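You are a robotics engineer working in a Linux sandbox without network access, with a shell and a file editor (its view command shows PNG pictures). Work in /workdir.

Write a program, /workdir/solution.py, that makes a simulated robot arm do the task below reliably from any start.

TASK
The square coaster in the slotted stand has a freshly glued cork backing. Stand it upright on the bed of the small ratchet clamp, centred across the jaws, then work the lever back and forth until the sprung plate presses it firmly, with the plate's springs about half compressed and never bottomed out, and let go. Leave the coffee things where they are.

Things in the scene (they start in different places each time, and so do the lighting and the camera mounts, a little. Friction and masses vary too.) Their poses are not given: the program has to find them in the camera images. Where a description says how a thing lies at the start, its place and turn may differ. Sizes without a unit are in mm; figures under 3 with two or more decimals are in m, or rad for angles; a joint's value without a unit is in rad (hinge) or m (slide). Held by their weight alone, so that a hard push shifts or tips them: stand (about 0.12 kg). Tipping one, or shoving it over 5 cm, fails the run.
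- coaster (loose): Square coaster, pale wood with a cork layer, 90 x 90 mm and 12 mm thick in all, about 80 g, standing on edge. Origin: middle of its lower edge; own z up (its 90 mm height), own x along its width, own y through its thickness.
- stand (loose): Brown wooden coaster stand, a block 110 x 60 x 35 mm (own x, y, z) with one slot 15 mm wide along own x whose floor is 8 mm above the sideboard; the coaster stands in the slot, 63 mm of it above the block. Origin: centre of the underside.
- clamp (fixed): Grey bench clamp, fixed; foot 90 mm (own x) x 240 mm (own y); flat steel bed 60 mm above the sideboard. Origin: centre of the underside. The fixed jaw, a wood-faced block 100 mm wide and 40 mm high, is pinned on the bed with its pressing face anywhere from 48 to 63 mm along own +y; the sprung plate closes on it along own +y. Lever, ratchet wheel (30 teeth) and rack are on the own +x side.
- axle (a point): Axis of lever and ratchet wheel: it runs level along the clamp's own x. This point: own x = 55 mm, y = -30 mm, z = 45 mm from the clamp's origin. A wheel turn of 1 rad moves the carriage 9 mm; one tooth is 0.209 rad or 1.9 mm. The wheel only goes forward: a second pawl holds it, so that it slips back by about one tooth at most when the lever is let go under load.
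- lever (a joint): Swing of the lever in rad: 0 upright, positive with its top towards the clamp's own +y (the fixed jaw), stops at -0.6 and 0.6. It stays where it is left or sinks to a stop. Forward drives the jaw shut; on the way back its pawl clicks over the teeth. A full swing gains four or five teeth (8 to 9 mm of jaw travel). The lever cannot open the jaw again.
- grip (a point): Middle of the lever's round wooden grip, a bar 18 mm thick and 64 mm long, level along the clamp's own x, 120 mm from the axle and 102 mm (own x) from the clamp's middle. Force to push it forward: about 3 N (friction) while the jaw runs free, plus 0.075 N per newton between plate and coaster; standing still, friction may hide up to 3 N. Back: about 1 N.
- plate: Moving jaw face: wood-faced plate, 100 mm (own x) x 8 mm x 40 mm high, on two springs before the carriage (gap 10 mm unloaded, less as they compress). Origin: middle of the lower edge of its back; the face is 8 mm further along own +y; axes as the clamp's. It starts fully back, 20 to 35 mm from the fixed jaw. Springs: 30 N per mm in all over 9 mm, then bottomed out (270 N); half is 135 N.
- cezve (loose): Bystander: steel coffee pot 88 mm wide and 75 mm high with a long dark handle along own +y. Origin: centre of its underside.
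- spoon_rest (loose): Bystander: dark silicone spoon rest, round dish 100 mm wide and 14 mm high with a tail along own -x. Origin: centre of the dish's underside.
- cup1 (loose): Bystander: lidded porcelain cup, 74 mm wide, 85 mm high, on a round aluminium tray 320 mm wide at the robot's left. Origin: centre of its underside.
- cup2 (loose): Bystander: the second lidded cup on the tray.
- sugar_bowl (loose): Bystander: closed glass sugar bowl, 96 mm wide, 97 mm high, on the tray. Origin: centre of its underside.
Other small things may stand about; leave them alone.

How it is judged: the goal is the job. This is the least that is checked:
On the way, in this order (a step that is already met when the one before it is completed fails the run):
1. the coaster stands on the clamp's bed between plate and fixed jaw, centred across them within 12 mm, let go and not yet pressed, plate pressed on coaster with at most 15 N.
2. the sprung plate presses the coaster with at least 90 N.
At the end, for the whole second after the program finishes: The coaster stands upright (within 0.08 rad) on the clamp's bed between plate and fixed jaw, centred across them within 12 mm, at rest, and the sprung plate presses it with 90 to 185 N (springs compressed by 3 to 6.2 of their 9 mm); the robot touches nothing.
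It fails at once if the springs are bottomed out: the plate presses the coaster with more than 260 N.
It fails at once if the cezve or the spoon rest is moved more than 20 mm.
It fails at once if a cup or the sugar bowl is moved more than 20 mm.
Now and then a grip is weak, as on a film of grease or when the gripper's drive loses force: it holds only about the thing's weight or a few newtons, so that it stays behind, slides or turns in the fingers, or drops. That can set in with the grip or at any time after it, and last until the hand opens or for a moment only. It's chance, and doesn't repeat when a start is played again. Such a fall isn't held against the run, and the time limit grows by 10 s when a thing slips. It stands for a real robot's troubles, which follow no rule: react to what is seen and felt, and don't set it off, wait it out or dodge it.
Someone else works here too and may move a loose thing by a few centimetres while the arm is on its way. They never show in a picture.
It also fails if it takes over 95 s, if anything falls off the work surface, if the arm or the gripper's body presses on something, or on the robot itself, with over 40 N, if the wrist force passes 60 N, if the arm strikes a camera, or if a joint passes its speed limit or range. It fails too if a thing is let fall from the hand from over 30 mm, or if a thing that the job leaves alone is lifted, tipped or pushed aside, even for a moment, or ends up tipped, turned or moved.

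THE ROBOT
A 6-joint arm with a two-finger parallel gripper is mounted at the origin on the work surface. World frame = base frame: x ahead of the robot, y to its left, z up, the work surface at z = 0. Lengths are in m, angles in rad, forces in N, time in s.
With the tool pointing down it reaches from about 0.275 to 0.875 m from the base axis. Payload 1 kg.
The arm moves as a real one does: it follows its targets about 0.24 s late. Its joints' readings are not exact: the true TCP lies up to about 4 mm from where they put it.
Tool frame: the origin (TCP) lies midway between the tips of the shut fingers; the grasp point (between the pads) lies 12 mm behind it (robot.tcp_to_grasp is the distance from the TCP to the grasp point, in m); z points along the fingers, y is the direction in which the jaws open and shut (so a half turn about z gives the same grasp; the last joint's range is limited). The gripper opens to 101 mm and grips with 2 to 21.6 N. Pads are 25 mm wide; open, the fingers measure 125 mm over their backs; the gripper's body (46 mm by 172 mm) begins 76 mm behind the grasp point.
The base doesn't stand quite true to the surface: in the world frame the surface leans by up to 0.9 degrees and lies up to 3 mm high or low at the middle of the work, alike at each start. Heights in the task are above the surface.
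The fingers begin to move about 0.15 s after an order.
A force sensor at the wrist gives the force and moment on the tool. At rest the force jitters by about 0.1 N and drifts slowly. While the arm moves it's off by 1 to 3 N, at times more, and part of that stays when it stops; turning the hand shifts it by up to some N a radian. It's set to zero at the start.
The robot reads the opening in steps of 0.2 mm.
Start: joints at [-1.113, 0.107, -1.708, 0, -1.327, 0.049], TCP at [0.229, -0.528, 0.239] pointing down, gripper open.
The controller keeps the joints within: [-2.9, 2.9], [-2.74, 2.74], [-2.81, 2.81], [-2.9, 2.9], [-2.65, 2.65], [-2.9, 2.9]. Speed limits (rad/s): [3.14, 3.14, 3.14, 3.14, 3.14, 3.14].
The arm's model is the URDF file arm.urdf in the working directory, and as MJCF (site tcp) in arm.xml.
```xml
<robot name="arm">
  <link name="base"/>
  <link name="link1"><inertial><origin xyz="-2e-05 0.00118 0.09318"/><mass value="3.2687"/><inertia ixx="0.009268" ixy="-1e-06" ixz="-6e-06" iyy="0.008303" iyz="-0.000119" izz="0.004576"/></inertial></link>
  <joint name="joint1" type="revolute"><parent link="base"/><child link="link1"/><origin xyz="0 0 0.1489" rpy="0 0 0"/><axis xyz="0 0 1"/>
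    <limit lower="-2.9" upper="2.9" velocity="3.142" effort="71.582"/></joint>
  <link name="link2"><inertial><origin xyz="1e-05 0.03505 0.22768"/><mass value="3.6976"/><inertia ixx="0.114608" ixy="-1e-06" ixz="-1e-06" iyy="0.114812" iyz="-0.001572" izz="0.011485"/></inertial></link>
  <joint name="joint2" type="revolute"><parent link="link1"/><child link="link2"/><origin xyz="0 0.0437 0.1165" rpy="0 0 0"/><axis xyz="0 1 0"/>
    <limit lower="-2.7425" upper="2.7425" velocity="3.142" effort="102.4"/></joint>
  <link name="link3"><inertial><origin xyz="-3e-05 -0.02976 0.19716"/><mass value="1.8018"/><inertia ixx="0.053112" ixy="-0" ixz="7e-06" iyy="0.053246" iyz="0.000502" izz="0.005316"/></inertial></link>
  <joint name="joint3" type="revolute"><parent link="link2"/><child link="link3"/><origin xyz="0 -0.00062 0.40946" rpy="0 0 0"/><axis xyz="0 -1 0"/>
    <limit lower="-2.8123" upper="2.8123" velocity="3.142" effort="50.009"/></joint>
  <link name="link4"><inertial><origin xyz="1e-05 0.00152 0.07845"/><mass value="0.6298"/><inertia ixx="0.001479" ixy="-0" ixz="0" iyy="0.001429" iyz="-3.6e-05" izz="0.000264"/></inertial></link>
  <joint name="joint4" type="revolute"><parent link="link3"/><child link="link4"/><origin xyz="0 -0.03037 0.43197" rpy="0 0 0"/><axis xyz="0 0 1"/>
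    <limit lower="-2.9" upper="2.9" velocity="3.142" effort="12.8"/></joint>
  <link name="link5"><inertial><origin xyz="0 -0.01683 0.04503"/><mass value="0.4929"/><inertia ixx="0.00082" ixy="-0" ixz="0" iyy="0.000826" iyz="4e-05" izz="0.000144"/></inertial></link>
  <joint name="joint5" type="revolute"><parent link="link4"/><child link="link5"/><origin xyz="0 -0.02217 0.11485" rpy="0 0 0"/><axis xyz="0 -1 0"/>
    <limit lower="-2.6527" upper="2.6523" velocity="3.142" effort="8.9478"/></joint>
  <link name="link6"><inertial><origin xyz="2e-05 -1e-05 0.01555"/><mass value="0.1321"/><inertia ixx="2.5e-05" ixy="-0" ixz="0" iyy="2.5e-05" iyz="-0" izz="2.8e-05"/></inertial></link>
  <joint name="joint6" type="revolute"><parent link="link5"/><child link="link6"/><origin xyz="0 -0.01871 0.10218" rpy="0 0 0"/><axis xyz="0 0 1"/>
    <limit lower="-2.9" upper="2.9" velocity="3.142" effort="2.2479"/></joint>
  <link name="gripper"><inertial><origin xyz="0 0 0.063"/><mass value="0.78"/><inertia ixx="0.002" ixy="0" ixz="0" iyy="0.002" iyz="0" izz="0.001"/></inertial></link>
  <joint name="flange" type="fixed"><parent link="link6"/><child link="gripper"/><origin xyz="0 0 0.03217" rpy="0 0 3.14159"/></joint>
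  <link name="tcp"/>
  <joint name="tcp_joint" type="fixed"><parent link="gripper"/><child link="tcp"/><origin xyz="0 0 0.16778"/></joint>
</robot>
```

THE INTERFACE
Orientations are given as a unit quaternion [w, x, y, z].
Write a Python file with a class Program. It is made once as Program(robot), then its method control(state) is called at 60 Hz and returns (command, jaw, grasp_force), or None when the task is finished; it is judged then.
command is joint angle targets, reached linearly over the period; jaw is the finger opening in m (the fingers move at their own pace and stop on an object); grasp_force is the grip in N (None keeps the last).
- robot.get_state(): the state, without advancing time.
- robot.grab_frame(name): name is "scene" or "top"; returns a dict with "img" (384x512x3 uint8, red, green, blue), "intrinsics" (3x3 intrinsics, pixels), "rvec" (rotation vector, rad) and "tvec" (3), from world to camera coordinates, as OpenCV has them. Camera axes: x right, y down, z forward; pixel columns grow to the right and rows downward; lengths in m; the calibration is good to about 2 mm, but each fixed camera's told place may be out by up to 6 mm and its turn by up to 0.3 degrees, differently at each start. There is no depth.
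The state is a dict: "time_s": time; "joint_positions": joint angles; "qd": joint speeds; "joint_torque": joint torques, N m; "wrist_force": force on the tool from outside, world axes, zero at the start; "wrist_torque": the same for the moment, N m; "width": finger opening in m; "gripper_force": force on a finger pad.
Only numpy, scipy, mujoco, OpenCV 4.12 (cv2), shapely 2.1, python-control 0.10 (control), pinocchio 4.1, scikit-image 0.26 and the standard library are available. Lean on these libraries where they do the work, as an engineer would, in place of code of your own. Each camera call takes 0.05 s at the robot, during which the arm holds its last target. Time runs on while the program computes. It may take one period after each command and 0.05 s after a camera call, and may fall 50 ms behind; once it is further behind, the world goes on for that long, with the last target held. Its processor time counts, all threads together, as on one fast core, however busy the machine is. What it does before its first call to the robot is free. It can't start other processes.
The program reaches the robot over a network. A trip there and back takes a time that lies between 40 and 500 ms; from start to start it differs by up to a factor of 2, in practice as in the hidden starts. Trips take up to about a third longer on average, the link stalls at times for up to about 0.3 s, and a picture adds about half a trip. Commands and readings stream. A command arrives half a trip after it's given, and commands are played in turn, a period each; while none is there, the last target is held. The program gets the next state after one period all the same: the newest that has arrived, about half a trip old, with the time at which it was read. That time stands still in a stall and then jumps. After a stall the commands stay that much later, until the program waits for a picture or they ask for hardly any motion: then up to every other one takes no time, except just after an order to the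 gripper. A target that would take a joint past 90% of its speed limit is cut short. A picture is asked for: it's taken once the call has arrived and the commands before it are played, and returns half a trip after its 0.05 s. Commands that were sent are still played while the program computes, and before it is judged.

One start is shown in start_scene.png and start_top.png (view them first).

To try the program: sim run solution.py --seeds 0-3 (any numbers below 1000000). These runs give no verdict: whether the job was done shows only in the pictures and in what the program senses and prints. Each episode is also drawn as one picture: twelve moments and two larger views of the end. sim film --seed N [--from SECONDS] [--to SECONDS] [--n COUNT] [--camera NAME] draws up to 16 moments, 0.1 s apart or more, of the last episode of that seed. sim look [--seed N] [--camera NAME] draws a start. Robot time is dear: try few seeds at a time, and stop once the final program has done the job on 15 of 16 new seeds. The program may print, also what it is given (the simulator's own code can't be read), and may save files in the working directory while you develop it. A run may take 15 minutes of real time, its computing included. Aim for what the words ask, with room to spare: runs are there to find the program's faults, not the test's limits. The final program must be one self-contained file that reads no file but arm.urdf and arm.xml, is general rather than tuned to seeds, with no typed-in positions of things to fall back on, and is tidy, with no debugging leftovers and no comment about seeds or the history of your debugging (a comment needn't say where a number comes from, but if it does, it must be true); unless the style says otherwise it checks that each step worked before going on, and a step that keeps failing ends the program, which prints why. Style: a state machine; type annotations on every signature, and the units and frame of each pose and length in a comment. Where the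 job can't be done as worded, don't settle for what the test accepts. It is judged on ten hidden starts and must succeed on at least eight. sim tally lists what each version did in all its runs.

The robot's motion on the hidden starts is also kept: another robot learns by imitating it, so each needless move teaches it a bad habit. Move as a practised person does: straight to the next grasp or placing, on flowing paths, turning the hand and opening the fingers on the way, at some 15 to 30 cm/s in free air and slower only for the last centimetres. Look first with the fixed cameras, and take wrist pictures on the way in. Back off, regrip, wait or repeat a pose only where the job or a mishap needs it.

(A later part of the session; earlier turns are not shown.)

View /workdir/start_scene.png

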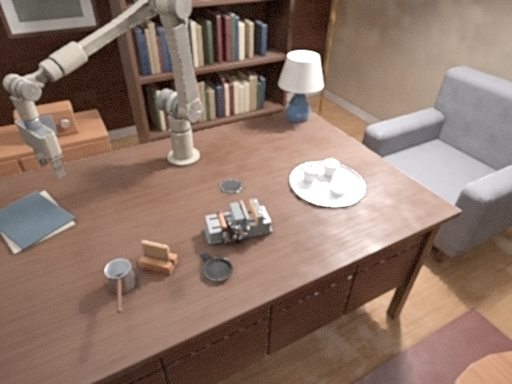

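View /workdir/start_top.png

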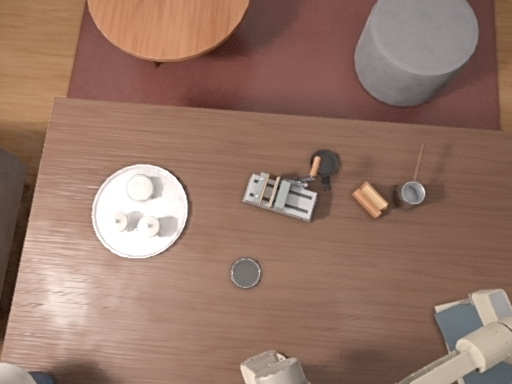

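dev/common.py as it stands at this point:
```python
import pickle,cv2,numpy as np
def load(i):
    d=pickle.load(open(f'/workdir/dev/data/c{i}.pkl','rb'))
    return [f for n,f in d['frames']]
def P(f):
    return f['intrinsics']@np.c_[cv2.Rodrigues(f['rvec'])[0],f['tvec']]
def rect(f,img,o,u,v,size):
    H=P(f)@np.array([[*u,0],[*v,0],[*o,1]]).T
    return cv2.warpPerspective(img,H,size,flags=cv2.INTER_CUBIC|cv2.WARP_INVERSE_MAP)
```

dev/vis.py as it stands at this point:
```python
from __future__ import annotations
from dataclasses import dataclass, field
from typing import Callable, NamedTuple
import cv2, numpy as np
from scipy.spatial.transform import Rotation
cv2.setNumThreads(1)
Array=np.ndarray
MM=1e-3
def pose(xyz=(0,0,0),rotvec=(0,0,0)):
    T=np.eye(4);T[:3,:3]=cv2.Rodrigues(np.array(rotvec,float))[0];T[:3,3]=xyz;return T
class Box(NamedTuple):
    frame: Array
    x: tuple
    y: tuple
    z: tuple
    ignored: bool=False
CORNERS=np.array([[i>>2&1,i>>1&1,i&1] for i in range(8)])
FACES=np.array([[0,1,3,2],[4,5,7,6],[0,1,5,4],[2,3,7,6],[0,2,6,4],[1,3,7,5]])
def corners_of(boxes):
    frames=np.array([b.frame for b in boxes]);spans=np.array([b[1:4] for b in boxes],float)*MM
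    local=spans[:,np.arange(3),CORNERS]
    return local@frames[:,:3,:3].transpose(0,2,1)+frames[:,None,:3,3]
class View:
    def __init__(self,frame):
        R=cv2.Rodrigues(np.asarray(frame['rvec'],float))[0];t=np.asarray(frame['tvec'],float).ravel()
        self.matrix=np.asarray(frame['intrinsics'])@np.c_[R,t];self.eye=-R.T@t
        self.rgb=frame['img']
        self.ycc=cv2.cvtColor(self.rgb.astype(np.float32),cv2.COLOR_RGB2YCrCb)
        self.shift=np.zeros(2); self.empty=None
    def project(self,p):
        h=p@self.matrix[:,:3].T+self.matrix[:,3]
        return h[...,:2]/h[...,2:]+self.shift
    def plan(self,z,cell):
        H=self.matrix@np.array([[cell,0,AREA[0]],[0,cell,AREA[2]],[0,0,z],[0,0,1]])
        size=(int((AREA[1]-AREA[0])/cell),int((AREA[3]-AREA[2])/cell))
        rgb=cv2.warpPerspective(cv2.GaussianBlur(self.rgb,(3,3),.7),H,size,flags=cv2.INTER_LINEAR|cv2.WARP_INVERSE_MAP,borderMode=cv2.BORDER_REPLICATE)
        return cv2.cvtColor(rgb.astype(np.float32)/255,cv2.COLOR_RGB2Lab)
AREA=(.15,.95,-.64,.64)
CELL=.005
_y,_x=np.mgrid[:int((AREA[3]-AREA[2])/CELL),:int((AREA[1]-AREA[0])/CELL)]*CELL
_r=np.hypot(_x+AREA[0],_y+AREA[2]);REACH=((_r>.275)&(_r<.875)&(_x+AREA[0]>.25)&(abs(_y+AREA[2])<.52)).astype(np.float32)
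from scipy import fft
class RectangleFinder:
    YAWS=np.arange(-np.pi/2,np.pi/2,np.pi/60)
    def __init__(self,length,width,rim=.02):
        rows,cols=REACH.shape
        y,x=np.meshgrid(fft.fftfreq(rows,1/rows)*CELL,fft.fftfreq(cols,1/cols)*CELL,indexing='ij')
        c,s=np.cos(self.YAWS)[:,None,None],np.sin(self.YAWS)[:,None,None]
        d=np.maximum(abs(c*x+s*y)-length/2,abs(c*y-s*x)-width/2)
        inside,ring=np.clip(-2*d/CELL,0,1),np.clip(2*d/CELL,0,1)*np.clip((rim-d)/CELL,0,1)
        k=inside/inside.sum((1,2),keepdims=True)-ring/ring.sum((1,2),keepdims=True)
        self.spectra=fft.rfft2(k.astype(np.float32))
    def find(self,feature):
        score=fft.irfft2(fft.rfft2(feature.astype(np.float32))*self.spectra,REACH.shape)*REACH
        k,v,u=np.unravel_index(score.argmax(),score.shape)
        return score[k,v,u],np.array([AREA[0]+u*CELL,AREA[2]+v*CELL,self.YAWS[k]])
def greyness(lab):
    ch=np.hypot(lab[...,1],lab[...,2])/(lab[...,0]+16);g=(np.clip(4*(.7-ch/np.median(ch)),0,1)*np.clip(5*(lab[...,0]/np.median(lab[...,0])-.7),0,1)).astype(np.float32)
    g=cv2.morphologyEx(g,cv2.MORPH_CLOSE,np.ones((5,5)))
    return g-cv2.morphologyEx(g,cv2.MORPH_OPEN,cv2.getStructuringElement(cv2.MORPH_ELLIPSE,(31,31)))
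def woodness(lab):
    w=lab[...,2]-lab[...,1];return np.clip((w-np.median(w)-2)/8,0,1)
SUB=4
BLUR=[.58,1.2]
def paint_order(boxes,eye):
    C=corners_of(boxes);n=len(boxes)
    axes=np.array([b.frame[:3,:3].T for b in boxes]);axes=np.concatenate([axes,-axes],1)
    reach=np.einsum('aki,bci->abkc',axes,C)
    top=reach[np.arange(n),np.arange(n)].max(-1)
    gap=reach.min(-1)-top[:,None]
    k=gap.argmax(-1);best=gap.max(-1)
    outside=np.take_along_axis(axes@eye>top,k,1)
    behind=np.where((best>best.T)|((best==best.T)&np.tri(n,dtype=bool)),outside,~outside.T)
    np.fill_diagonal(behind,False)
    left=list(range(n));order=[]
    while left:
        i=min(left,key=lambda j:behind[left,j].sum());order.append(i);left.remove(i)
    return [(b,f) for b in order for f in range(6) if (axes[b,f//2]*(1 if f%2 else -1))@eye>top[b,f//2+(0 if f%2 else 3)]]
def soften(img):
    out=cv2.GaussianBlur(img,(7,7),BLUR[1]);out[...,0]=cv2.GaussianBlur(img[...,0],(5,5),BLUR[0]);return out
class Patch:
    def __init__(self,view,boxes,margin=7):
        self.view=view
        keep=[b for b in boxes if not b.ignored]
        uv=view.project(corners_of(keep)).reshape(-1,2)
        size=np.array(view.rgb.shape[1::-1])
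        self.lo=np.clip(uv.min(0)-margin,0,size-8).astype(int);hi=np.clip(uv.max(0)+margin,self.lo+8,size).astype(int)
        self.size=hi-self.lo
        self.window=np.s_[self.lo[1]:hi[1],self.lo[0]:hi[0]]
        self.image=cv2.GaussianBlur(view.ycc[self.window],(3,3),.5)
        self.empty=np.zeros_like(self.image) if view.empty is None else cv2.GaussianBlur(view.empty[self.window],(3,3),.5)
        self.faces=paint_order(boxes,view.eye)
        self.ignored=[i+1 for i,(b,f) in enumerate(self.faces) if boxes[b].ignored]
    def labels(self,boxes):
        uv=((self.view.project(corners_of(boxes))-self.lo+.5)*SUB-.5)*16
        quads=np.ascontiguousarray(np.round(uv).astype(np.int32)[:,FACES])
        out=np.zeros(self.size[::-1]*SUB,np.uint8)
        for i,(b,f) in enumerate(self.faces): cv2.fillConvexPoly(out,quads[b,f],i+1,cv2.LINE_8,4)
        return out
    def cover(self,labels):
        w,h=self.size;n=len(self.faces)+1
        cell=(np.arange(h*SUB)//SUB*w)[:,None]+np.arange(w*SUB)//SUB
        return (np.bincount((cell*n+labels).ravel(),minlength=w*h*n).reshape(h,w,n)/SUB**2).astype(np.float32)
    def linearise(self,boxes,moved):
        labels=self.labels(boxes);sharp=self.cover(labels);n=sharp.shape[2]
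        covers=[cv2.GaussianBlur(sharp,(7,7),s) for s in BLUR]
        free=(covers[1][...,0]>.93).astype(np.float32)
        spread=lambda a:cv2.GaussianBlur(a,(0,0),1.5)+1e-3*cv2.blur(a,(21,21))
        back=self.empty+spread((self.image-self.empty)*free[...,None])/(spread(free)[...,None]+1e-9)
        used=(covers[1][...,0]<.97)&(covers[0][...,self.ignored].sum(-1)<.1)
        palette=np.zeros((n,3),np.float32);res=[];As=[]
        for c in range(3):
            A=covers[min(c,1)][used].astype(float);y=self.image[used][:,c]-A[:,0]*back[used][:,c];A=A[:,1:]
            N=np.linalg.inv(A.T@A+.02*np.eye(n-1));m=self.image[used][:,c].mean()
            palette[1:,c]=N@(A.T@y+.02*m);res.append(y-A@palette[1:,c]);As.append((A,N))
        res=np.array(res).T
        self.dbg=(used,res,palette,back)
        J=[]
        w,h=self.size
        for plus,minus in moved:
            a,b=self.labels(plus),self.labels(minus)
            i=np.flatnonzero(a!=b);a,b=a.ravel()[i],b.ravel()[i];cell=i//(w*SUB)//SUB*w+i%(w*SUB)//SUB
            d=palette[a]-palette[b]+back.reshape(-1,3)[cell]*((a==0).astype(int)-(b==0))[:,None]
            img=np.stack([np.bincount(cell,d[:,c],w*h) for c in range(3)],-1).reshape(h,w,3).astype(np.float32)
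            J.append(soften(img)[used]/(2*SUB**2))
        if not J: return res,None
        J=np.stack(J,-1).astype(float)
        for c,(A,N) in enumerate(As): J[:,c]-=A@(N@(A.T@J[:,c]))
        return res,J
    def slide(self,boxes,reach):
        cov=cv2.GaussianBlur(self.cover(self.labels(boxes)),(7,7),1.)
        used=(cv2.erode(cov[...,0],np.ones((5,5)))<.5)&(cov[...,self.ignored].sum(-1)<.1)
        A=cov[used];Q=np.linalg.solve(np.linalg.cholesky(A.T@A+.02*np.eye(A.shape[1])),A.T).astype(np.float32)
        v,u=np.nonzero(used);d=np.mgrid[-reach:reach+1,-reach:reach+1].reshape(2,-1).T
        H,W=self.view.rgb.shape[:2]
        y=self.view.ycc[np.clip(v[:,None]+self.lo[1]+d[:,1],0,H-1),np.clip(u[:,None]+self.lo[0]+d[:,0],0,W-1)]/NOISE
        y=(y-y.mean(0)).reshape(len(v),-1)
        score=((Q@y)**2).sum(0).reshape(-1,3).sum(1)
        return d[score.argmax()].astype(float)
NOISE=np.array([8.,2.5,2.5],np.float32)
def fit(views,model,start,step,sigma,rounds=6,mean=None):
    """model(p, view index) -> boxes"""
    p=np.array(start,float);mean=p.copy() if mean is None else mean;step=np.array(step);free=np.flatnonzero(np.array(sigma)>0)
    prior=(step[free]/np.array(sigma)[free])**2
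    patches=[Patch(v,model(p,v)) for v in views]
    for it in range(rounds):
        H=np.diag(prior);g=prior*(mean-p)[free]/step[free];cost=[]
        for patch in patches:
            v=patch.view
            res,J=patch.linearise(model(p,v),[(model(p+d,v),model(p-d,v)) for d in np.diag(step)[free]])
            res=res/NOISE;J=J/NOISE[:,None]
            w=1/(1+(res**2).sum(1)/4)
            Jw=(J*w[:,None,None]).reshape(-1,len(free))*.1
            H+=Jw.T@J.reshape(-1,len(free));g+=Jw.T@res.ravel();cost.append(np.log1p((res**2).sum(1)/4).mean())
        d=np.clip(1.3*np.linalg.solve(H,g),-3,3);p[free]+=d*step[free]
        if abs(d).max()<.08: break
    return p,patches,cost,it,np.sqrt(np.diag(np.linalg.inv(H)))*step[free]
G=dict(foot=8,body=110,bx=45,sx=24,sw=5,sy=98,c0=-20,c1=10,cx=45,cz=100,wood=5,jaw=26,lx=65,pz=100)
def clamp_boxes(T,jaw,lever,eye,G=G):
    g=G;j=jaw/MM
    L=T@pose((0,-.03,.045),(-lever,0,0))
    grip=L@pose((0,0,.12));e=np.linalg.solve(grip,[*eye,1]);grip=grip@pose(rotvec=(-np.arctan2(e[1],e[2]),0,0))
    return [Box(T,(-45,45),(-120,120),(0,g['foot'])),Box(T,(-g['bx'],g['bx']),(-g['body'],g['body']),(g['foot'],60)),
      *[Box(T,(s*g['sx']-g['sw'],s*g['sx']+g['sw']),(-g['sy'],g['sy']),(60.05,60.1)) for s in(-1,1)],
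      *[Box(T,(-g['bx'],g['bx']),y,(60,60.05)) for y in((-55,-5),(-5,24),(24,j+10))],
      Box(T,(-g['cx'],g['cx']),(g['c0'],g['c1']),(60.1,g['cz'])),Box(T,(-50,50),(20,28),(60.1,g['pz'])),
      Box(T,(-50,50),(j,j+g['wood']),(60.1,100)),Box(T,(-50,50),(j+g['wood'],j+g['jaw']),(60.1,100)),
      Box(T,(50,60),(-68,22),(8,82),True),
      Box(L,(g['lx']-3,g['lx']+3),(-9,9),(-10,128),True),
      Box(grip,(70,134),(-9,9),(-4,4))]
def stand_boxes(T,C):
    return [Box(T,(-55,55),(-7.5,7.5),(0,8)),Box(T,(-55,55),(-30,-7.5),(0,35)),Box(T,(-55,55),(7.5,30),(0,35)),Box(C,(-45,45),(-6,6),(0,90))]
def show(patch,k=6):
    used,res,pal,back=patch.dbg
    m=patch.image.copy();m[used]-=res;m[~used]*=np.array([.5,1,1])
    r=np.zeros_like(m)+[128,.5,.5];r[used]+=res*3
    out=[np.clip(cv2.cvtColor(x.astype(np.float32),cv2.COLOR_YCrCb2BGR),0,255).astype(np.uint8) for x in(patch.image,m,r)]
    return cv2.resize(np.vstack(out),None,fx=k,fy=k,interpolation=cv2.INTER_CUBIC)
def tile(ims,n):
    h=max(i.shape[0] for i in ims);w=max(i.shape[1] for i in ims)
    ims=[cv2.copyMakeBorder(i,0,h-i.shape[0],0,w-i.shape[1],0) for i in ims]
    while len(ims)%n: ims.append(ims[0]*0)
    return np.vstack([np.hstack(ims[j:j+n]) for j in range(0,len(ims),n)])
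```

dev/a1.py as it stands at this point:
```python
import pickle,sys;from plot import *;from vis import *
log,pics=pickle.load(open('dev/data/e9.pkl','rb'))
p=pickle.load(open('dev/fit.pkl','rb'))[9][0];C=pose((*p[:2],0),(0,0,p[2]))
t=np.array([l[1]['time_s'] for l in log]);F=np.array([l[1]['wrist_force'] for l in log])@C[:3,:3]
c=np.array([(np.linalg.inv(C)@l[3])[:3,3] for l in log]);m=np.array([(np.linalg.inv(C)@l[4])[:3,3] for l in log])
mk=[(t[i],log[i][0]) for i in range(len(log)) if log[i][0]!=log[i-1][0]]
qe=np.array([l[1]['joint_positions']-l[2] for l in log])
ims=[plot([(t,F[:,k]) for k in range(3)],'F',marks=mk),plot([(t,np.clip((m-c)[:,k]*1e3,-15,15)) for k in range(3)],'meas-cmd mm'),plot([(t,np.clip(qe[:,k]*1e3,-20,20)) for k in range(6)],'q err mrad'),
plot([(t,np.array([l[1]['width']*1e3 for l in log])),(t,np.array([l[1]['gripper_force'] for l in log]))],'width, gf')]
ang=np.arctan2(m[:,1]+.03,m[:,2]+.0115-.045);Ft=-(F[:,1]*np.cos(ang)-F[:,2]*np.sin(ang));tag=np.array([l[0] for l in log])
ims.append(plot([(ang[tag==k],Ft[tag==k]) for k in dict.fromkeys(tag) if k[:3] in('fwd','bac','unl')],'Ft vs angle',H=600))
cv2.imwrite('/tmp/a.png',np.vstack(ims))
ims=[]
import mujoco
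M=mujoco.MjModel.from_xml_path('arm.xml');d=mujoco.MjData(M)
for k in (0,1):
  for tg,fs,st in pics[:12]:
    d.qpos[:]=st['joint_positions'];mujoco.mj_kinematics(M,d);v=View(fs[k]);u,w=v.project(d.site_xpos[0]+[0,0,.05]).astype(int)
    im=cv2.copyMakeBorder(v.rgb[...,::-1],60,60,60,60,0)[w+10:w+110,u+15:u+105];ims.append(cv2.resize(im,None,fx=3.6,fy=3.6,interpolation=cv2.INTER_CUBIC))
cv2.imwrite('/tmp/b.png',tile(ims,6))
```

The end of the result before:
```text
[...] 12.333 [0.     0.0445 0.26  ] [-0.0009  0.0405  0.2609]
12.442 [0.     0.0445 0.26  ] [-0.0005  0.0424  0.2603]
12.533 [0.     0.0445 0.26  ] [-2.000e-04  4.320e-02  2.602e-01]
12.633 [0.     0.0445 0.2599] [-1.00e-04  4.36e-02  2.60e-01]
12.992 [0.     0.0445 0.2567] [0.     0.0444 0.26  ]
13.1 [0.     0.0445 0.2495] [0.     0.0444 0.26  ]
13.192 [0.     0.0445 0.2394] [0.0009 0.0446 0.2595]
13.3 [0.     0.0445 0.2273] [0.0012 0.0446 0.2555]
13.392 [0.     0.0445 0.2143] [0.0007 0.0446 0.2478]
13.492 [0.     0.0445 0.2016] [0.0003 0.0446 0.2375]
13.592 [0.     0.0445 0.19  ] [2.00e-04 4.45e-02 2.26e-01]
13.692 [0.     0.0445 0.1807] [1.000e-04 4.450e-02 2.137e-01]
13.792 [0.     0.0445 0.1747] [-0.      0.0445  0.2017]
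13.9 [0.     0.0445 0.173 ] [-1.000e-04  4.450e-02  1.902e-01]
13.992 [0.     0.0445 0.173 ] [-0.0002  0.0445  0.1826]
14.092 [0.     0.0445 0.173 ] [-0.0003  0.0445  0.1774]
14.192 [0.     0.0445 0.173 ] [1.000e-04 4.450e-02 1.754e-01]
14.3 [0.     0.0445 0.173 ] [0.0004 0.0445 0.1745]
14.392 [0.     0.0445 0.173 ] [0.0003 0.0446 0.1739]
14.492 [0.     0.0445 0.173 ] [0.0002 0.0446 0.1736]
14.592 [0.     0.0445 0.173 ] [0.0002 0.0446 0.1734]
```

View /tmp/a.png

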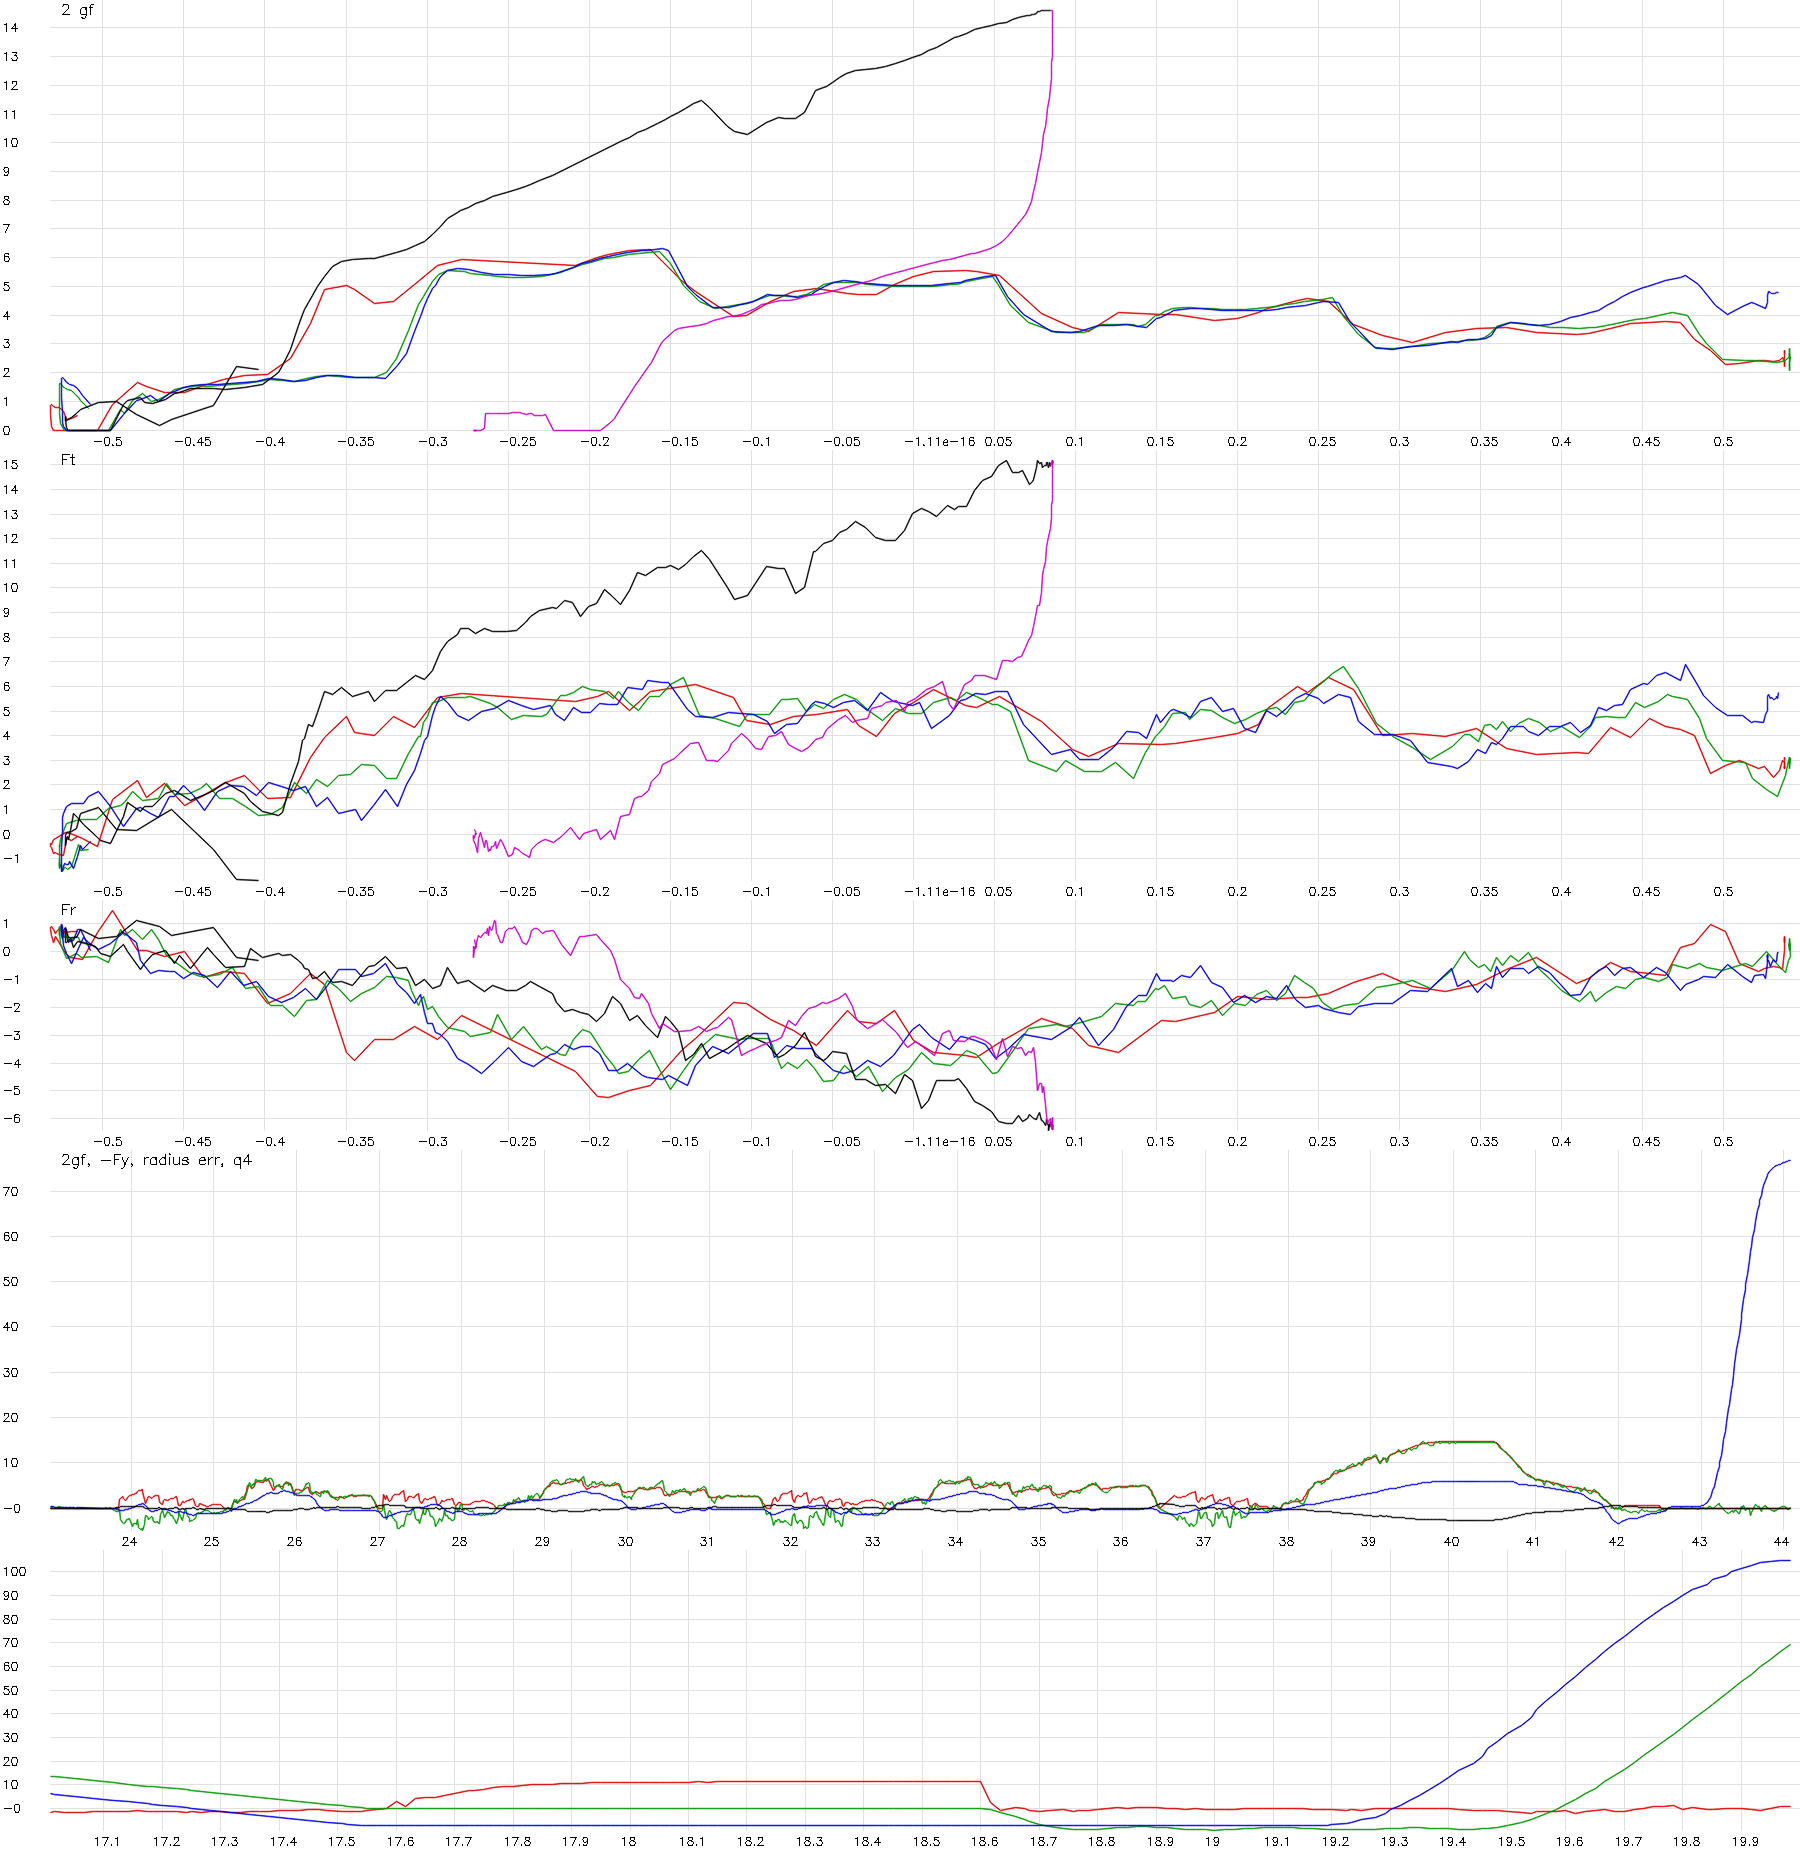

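```bash
cd /workdir; cat > dev/t4.py <<'E'
import os;os.environ['OPENBLAS_NUM_THREADS']='1'
from vis import *
import pickle,mujoco,time
np.set_printoptions(precision=1,suppress=True,linewidth=200)
log,pics=pickle.load(open('dev/data/e9.pkl','rb'))
M=mujoco.MjModel.from_xml_path('arm.xml');d=mujoco.MjData(M)
def links(q):
    d.qpos[:]=q;mujoco.mj_kinematics(M,d);out=[]
    for R,p in [*zip(d.xmat[3:7],d.xpos[3:7]),(d.site_xmat[0],d.site_xpos[0])]:
        T=np.eye(4);T[:3,:3]=R.reshape(3,3);T[:3,3]=p;out.append(T)
    return out
def hand(L,off,w,g):
    l3,l4,l5,l6,T=[pose(off)@x for x in L];top,bot,hx,hy,c=g;w=w*500
    return [Box(T,(-hx,hx),(-hy+c,hy-c),(-top,-bot)),Box(T,(-hx+c,hx-c),(hy-c,hy),(-top,-bot)),Box(T,(-hx+c,hx-c),(-hy,-hy+c),(-top,-bot)),
      Box(T,(-27,27),(-27,27),(-290,-top),True),Box(l3,(-28,28),(-55,-5),(0,350),True),Box(l3,(-38,38),(-68,8),(350,465),True),
      Box(l4,(-36,36),(-75,62),(35,150),True),Box(T,(-16,16),(-w-22,w+22),(-bot,-72),True),
      Box(T,(-12.5,12.5),(w,w+10),(-72,0),True),Box(T,(-12.5,12.5),(-w-10,-w),(-72,0),True)]
g=[155,87.5,23,86,5]
ims=[];V0=[View(f) for f in pics[0][1]]
for k in (1,2,4,5,6,7,8,11):
    tg,fs,st=pics[k];L=links(st['joint_positions']);V=[View(f) for f in fs]
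    for v,v0 in zip(V,V0): v.empty=v0.ycc
    sh=[Patch(v,hand(L,(0,0,0),st['width'],g)).slide(hand(L,(0,0,0),st['width'],g),4) for v in V]
    model=lambda p,v:hand(L,p[:3],st['width'],p[3:])
    p,pa,co,it,sd=fit(V,model,[0,0,0,*g],[1e-3]*3+[1]*5,[.01]*3+[4,0,2,2,2],15)
    t=time.time();p2,_,_,it2,sd=fit(V,model,[0,0,0,*g],[1e-3]*3+[1]*5,[.01]*3+[0]*5,15)
    print(tg,sh,p[:3]*1e3,p[3:],np.array(co)*10,it,p2[:3]*1e3,sd*1e3,it2,round(time.time()-t,2))
    if k in(2,4,6,8):ims+=[show(x,4) for x in pa]
cv2.imwrite('/tmp/a.png',tile(ims,4))
E
python dev/t4.py
```

View /tmp/a.png

```text
approach [array([ 1., -3.]), array([-1., -4.])] [ 2.   0.8 14.7] [155.9  87.5  25.1  85.8   8.4] [2.4 2.5] 14 [ 2.   0.7 15.4] [0.3 0.2 0.3] 11 0.25
approach [array([ 1., -3.]), array([-1., -4.])] [ 2.4  1.2 16. ] [155.6  87.5  24.8  85.7   8.2] [2.1 2.5] 14 [ 1.7  0.8 16.1] [0.3 0.2 0.3] 12 0.28
lift [array([ 1., -2.]), array([-1., -4.])] [ 1.9  0.9 13.6] [156.6  87.5  25.1  85.7   8.1] [2.7 2.8] 14 [ 1.8  0.8 14.1] [0.3 0.2 0.2] 11 0.29
carry [array([ 1., -4.]), array([ 0., -4.])] [ 4.8 -3.6 14.5] [157.4  87.5  22.4  83.7   5.3] [2.7 4. ] 14 [ 5.2 -5.4 18. ] [0.3 0.2 0.3] 14 0.29
carry [array([ 2., -4.]), array([ 0., -4.])] [ 4.6 -3.5 14.9] [159.1  87.5  22.6  83.8   5.5] [3.5 3.6] 14 [ 5.3 -5.  18.5] [0.3 0.3 0.3] 14 0.38
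insert [array([ 1., -4.]), array([ 0., -4.])] [ 4.5 -3.2 15.3] [159.4  87.5  22.4  84.5   5.9] [3.  3.6] 14 [ 5.1 -3.6 18. ] [0.3 0.4 0.4] 14 0.27
tolever [array([ 0., -3.]), array([ 0., -4.])] [ 2.4 -3.7 12.9] [159.1  87.5  22.   85.6   6.7] [2.9 4.1] 14 [ 2.3 -3.2 16.8] [0.3 0.4 0.4] 14 0.27
leave [array([ 0., -4.]), array([ 0., -4.])] [ 2.3 -2.2 13. ] [159.2  87.5  21.3  84.8   5.6] [2.7 4. ] 14 [ 3.5 -2.3 16.9] [0.3 0.3 0.3] 14 0.32
```

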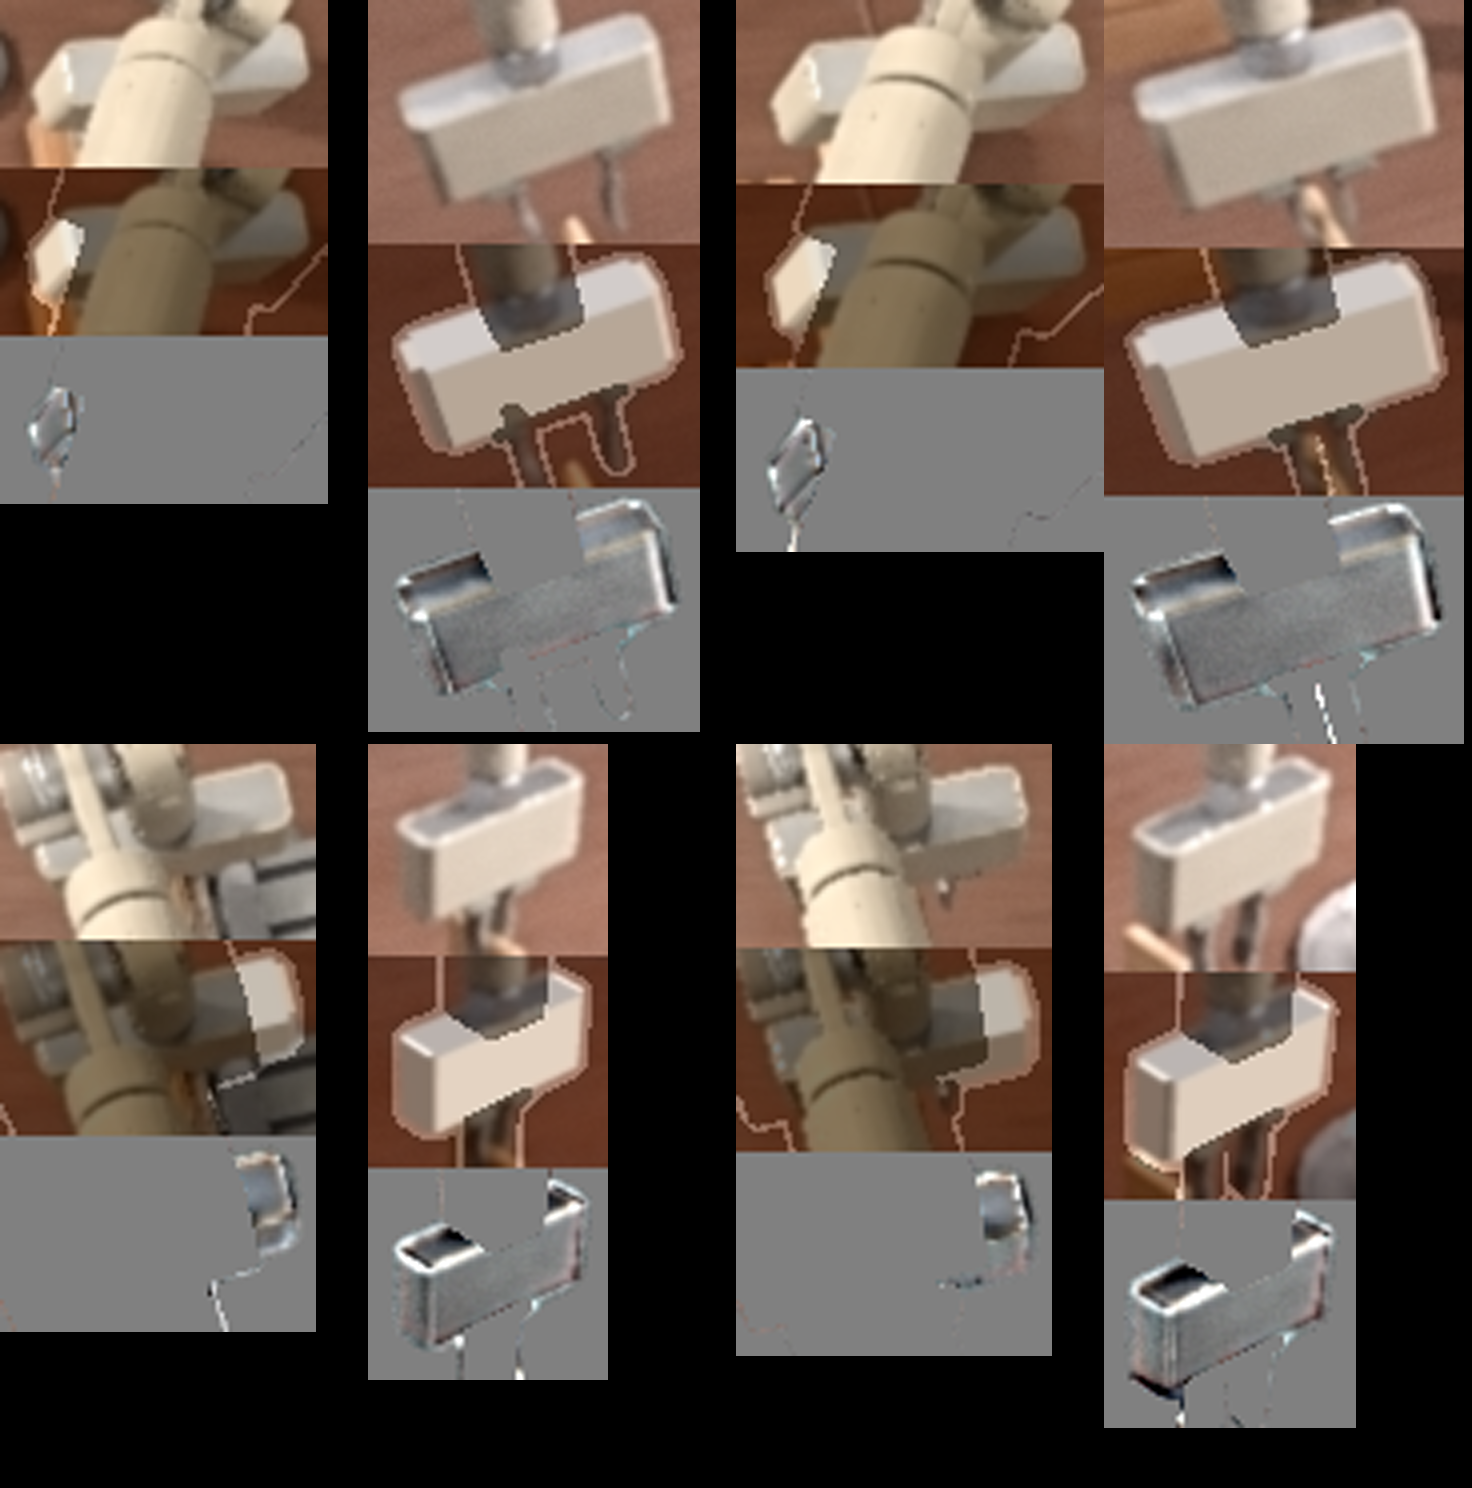

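```bash
cd /workdir; cat > solution.py <<'E'
"""Stand the coaster in the ratchet clamp and work the lever until the springs are half compressed.

Units are m, rad, N and s, except that the extents of a Block are in mm. A pose is a 4x4 matrix.
Frames:
  world  the base frame, as the joint readings have it;
  seen   the base frame as the top camera has it, with z = 0 on the surface under the thing
         looked at. It is some mm off the world, so the hand is measured in it before each
         fine move: seen position = world position + hand offset;
  tool, clamp, stand, coaster  the own frames of the task description.
"""
from __future__ import annotations

import enum
from collections import Counter, deque
from dataclasses import dataclass
from typing import Any, Callable, Generator, Iterable, NamedTuple, Sequence

import cv2
import mujoco
import numpy as np
from scipy import fft
from scipy.interpolate import BSpline
from scipy.spatial.transform import Rotation

cv2.setNumThreads(1)

Array = np.ndarray
MM = 1e-3
PERIOD = 1 / 60                    # s
UP = np.array([0.0, 0.0, 1.0])

# Coaster and stand, m.
SIDE, THICKNESS = 0.090, 0.012
SLOT_FLOOR = 0.008                 # above the surface

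# Clamp, m in the clamp frame.
BED, JAW_TOP = 0.060, 0.100        # z
PLATE_FACE = 0.028                 # y, fully back
JAW_RANGE = (0.048, 0.063)         # y of the fixed jaw's face
AXLE_Y, AXLE_Z = -0.030, 0.045
GRIP_X, LEVER_LENGTH, GRIP_RADIUS = 0.102, 0.120, 0.009
LEVER_STOP = 0.6                   # rad
TOOTH = 2 * np.pi / 30             # rad
FEED = 0.009                       # m of carriage travel per rad of the wheel
LOAD_PER_RAD = 30e3 * FEED         # N on the coaster per rad of the wheel
LEVER_RATIO = 0.075                # N at the grip per N on the coaster
LOAD_WANTED = 135.0                # N
LOAD_RANGE = (98.0, 180.0)         # N, accepted as about half compressed

# Hand and motion.
GRIP_FORCE = 21.0                  # N
PAD_DEPTH = 0.0115                 # m from the TCP back to the middle of the pads
GRASP_DEPTH = 0.036                # m from the coaster's top edge down to the TCP
OPEN, WIDE_OPEN = 0.050, 0.101     # m between the pads
CAGE = 0.021                       # m; loose round the grip, so only the pushing pad bears
FAST, SLOW = 0.30, 0.05            # m/s
ACCELERATION = 0.9                 # m/s^2
LAG = 0.32                         # s from a command until its effect is read back
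CARRY_HEIGHT = 0.138               # m, coaster's lower edge above the surface
ATTEMPTS = 5


def pose(xyz: Sequence[float] = (0, 0, 0), rotvec: Sequence[float] = (0, 0, 0)) -> Array:
    """Pose from a position (m) and a rotation vector (rad), both in the parent frame."""
    result = np.eye(4)
    result[:3, :3] = cv2.Rodrigues(np.array(rotvec, float))[0]
    result[:3, 3] = xyz
    return result


def on_surface(place: Sequence[float]) -> Array:
    """Pose of an upright thing from its x, y (m) and yaw (rad) in the parent frame."""
    return pose((place[0], place[1], 0), (0, 0, place[2]))


def turn_between(start: Array, goal: Array) -> Array:
    """Rotation vector (rad, parent frame) that takes one pose's orientation to the other's."""
    return Rotation.from_matrix(goal[:3, :3] @ start[:3, :3].T).as_rotvec()


def point(frame: Array, xyz: Sequence[float] | Array) -> Array:
    """Points (m) given in a frame, in that frame's parent."""
    return np.asarray(xyz, float) @ frame[:3, :3].T + frame[:3, 3]


POINT_DOWN = pose(rotvec=(np.pi, 0, 0))     # tool orientation in an upright frame
HALF_TURN = pose(rotvec=(0, 0, np.pi))


# ---------------------------------------------------------------------------------------------
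# Vision: things are models made of blocks, drawn and compared with the pictures.

class Block(NamedTuple):
    """A box with extents in mm in `frame` (pose, seen frame); edges along z may be bevelled."""
    frame: Array
    x: tuple[float, float]
    y: tuple[float, float]
    z: tuple[float, float]
    bevel: float = 0.0             # mm
    ignored: bool = False          # it only hides what is behind it


RING_ENDS = np.array([[0, 0], [1, 0], [1, 0], [1, 1], [1, 1], [0, 1], [0, 1], [0, 0]])
RING_BEVEL = np.array([[1, 0], [-1, 0], [0, 1], [0, -1], [-1, 0], [1, 0], [0, -1], [0, 1]])
VERTEX_ENDS = np.c_[np.tile(RING_ENDS, (2, 1)), np.repeat([0, 1], 8)]
VERTEX_BEVEL = np.c_[np.tile(RING_BEVEL, (2, 1)), np.zeros(16)]
FACES = np.array([[i, (i + 1) % 8, (i + 1) % 8 + 8] + [i + 8] * 5 for i in range(8)]
                 + [list(range(7, -1, -1)), list(range(8, 16))])

SUBPIXELS = 4
BLUR = (0.58, 1.2)                                 # px, of brightness and of colour
NOISE = np.array([8.0, 2.5, 2.5], np.float32)      # levels of Y, Cr and Cb

# Plan of the work area, m in the seen frame; columns run along x and rows along y.
CELL = 0.005
PLAN_X, PLAN_Y = np.meshgrid(0.15 + CELL * np.arange(160), -0.64 + CELL * np.arange(256))
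WORK_AREA = (PLAN_X > 0.25) & (abs(PLAN_Y) < 0.52) & (np.hypot(PLAN_X, PLAN_Y) < 0.85)


def vertices(blocks: Sequence[Block]) -> Array:
    """The 16 vertices of each block, m in the seen frame."""
    frames = np.array([block.frame for block in blocks])
    extents = np.array([(block.x, block.y, block.z) for block in blocks], float)
    bevels = np.array([block.bevel for block in blocks])
    own = (extents[:, np.arange(3), VERTEX_ENDS] + bevels[:, None, None] * VERTEX_BEVEL) * MM
    return own @ frames[:, :3, :3].transpose(0, 2, 1) + frames[:, None, :3, 3]


def to_lab(rgb: Array) -> Array:
    return cv2.cvtColor(rgb.astype(np.float32) / 255, cv2.COLOR_RGB2Lab)


class View:
    """One picture with its camera, and optionally an earlier one to serve as background."""

    def __init__(self, frame: dict[str, Any], earlier: View | None = None) -> None:
        rotation = cv2.Rodrigues(np.asarray(frame["rvec"], float))[0]
        translation = np.asarray(frame["tvec"], float).ravel()
        self.matrix = np.asarray(frame["intrinsics"]) @ np.c_[rotation, translation]
        self.eye = -rotation.T @ translation       # m, world
        self.skew = np.zeros(3)                    # m, this camera's world minus the seen frame
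        self.rgb = frame["img"]
        self.ycc = cv2.GaussianBlur(
            cv2.cvtColor(self.rgb.astype(np.float32), cv2.COLOR_RGB2YCrCb), (3, 3), 0.5)
        self.earlier = earlier
        self.links: list[Array] = []               # arm link poses (world) at the exposure

    def project(self, points: Array) -> Array:
        """Pixels of points (m, seen frame)."""
        rays = (points + self.skew) @ self.matrix[:, :3].T + self.matrix[:, 3]
        return rays[..., :2] / rays[..., 2:]

    def level_move(self, origin: Array, pixels: Array) -> Array:
        """The level move (m) of a point (m, seen frame) that shifts its image by `pixels`."""
        ray = np.linalg.solve(self.matrix[:, :3], np.r_[self.project(origin) + pixels, 1])
        eye = self.eye - self.skew
        return eye + ray * (origin[2] - eye[2]) / ray[2] - origin

    def sample(self, image: Array, points: Array) -> Array:
        """Values of an image of this camera at points (m, seen frame)."""
        pixels = np.clip(np.round(self.project(points)), 0, np.array(image.shape[1::-1]) - 1)
        return image[pixels[..., 1].astype(int), pixels[..., 0].astype(int)]

    def plan(self, height: float) -> Array:
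        """Lab colours on the plan of the work area at a height (m) above the surface."""
        cells = np.dstack([PLAN_X, PLAN_Y, np.full_like(PLAN_X, height)])
        return to_lab(cv2.remap(self.rgb, self.project(cells).astype(np.float32), None,
                                cv2.INTER_LINEAR, borderMode=cv2.BORDER_REPLICATE))


def greyness(lab: Array) -> Array:
    """0 to 1 on a plan: bright, colourless and narrower than the tray."""
    light = lab[..., 0]
    saturation = np.hypot(lab[..., 1], lab[..., 2]) / (light + 16)
    grey = (np.clip(5 * (0.62 - saturation / np.median(saturation)), 0, 1)
            * np.clip(5 * (light / np.median(light) - 0.7), 0, 1)).astype(np.float32)
    grey = cv2.morphologyEx(grey, cv2.MORPH_CLOSE, np.ones((6, 6)), anchor=(-1, -1))
    return cv2.morphologyEx(grey, cv2.MORPH_TOPHAT,
                            cv2.getStructuringElement(cv2.MORPH_ELLIPSE, (31, 31)))


def woodness(lab: Array) -> Array:
    """0 to 1: yellower than the sideboard, as pale wood is in light and in shade."""
    yellow = lab[..., 2] - lab[..., 1]
    return np.clip((yellow - np.median(yellow[::4, ::4]) - 2) / 8, 0, 1)


class RectangleFinder:
    """Finds the rectangle of a given size (m along own x and y) that stands out most on a plan."""
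    YAWS = np.arange(-np.pi / 2, np.pi / 2, np.pi / 60)
    RIM = 0.020                    # m

    def __init__(self, size_x: float, size_y: float) -> None:
        x, y = np.meshgrid(*(fft.fftfreq(n, 1 / n) * CELL for n in PLAN_X.shape[::-1]))
        cos, sin = np.cos(self.YAWS)[:, None, None], np.sin(self.YAWS)[:, None, None]
        outside = np.maximum(abs(cos * x + sin * y) - size_x / 2,
                             abs(cos * y - sin * x) - size_y / 2)
        body = np.clip(0.5 - outside / CELL, 0, 1)
        rim = np.clip(0.5 + (self.RIM - outside) / CELL, 0, 1) - body
        kernels = body / body.sum((1, 2), keepdims=True) - rim / rim.sum((1, 2), keepdims=True)
        self.spectra = fft.rfft2(kernels.astype(np.float32))

    def find(self, feature: Array) -> tuple[float, Array]:
        """Contrast (0 to 1) and place: x, y (m) and yaw (rad) in the seen frame."""
        scores = fft.irfft2(fft.rfft2(feature.astype(np.float32)) * self.spectra) * WORK_AREA
        yaw, row, column = np.unravel_index(scores.argmax(), scores.shape)
        return float(scores.max()), np.array([PLAN_X[row, column], PLAN_Y[row, column],
                                              self.YAWS[yaw]])


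def painting_order(blocks: Sequence[Block], view: View) -> list[tuple[int, int]]:
    """(block, face) of all faces turned to the camera, from back to front."""
    corners, count = vertices(blocks), len(blocks)
    normals = np.array([np.r_[block.frame[:3, :3].T, -block.frame[:3, :3].T] for block in blocks])
    heights = np.einsum("aki,bci->abkc", normals, corners)
    planes = heights[np.arange(count), np.arange(count)].max(-1)
    gaps = heights.min(-1) - planes[:, None]
    # Of two blocks, the one on the camera's side of the plane that parts them best is in front.
    faces_eye = np.take_along_axis(normals @ view.eye > planes, gaps.argmax(-1), 1)
    gap = gaps.max(-1) + 1e-9 * np.tri(count)
    behind = np.where(gap > gap.T, faces_eye, ~faces_eye.T) & ~np.eye(count, dtype=bool)
    pixels = view.project(corners)
    apart = (pixels.min(1)[:, None] > pixels.max(1)).any(-1)
    behind &= ~(apart | apart.T)
    left, order = list(range(count)), []
    while left:
        order.append(left.pop(int(behind[np.ix_(left, left)].sum(0).argmin())))
    u, v = np.moveaxis(pixels[:, FACES], -1, 0)
    area = (v * np.roll(u, -1, -1) - u * np.roll(v, -1, -1)).sum(-1) / 2
    return [(block, face) for block in order for face in np.flatnonzero(area[block] > 1.0)]


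class Patch:
    """The part of a picture round a model. Each face gets the one colour that suits it best."""
    MARGIN = 7                     # px

    def __init__(self, view: View, blocks: Sequence[Block]) -> None:
        self.view = view
        pixels = view.project(vertices([b for b in blocks if not b.ignored])).reshape(-1, 2)
        limit = np.array(view.rgb.shape[1::-1])
        self.corner = np.clip(pixels.min(0) - self.MARGIN, 0, limit - 8).astype(int)
        end = np.clip(pixels.max(0) + self.MARGIN, self.corner + 8, limit).astype(int)
        self.width, self.height = end - self.corner
        window = np.s_[self.corner[1]:end[1], self.corner[0]:end[0]]
        self.image = view.ycc[window]
        self.earlier = view.earlier.ycc[window] if view.earlier else np.zeros_like(self.image)
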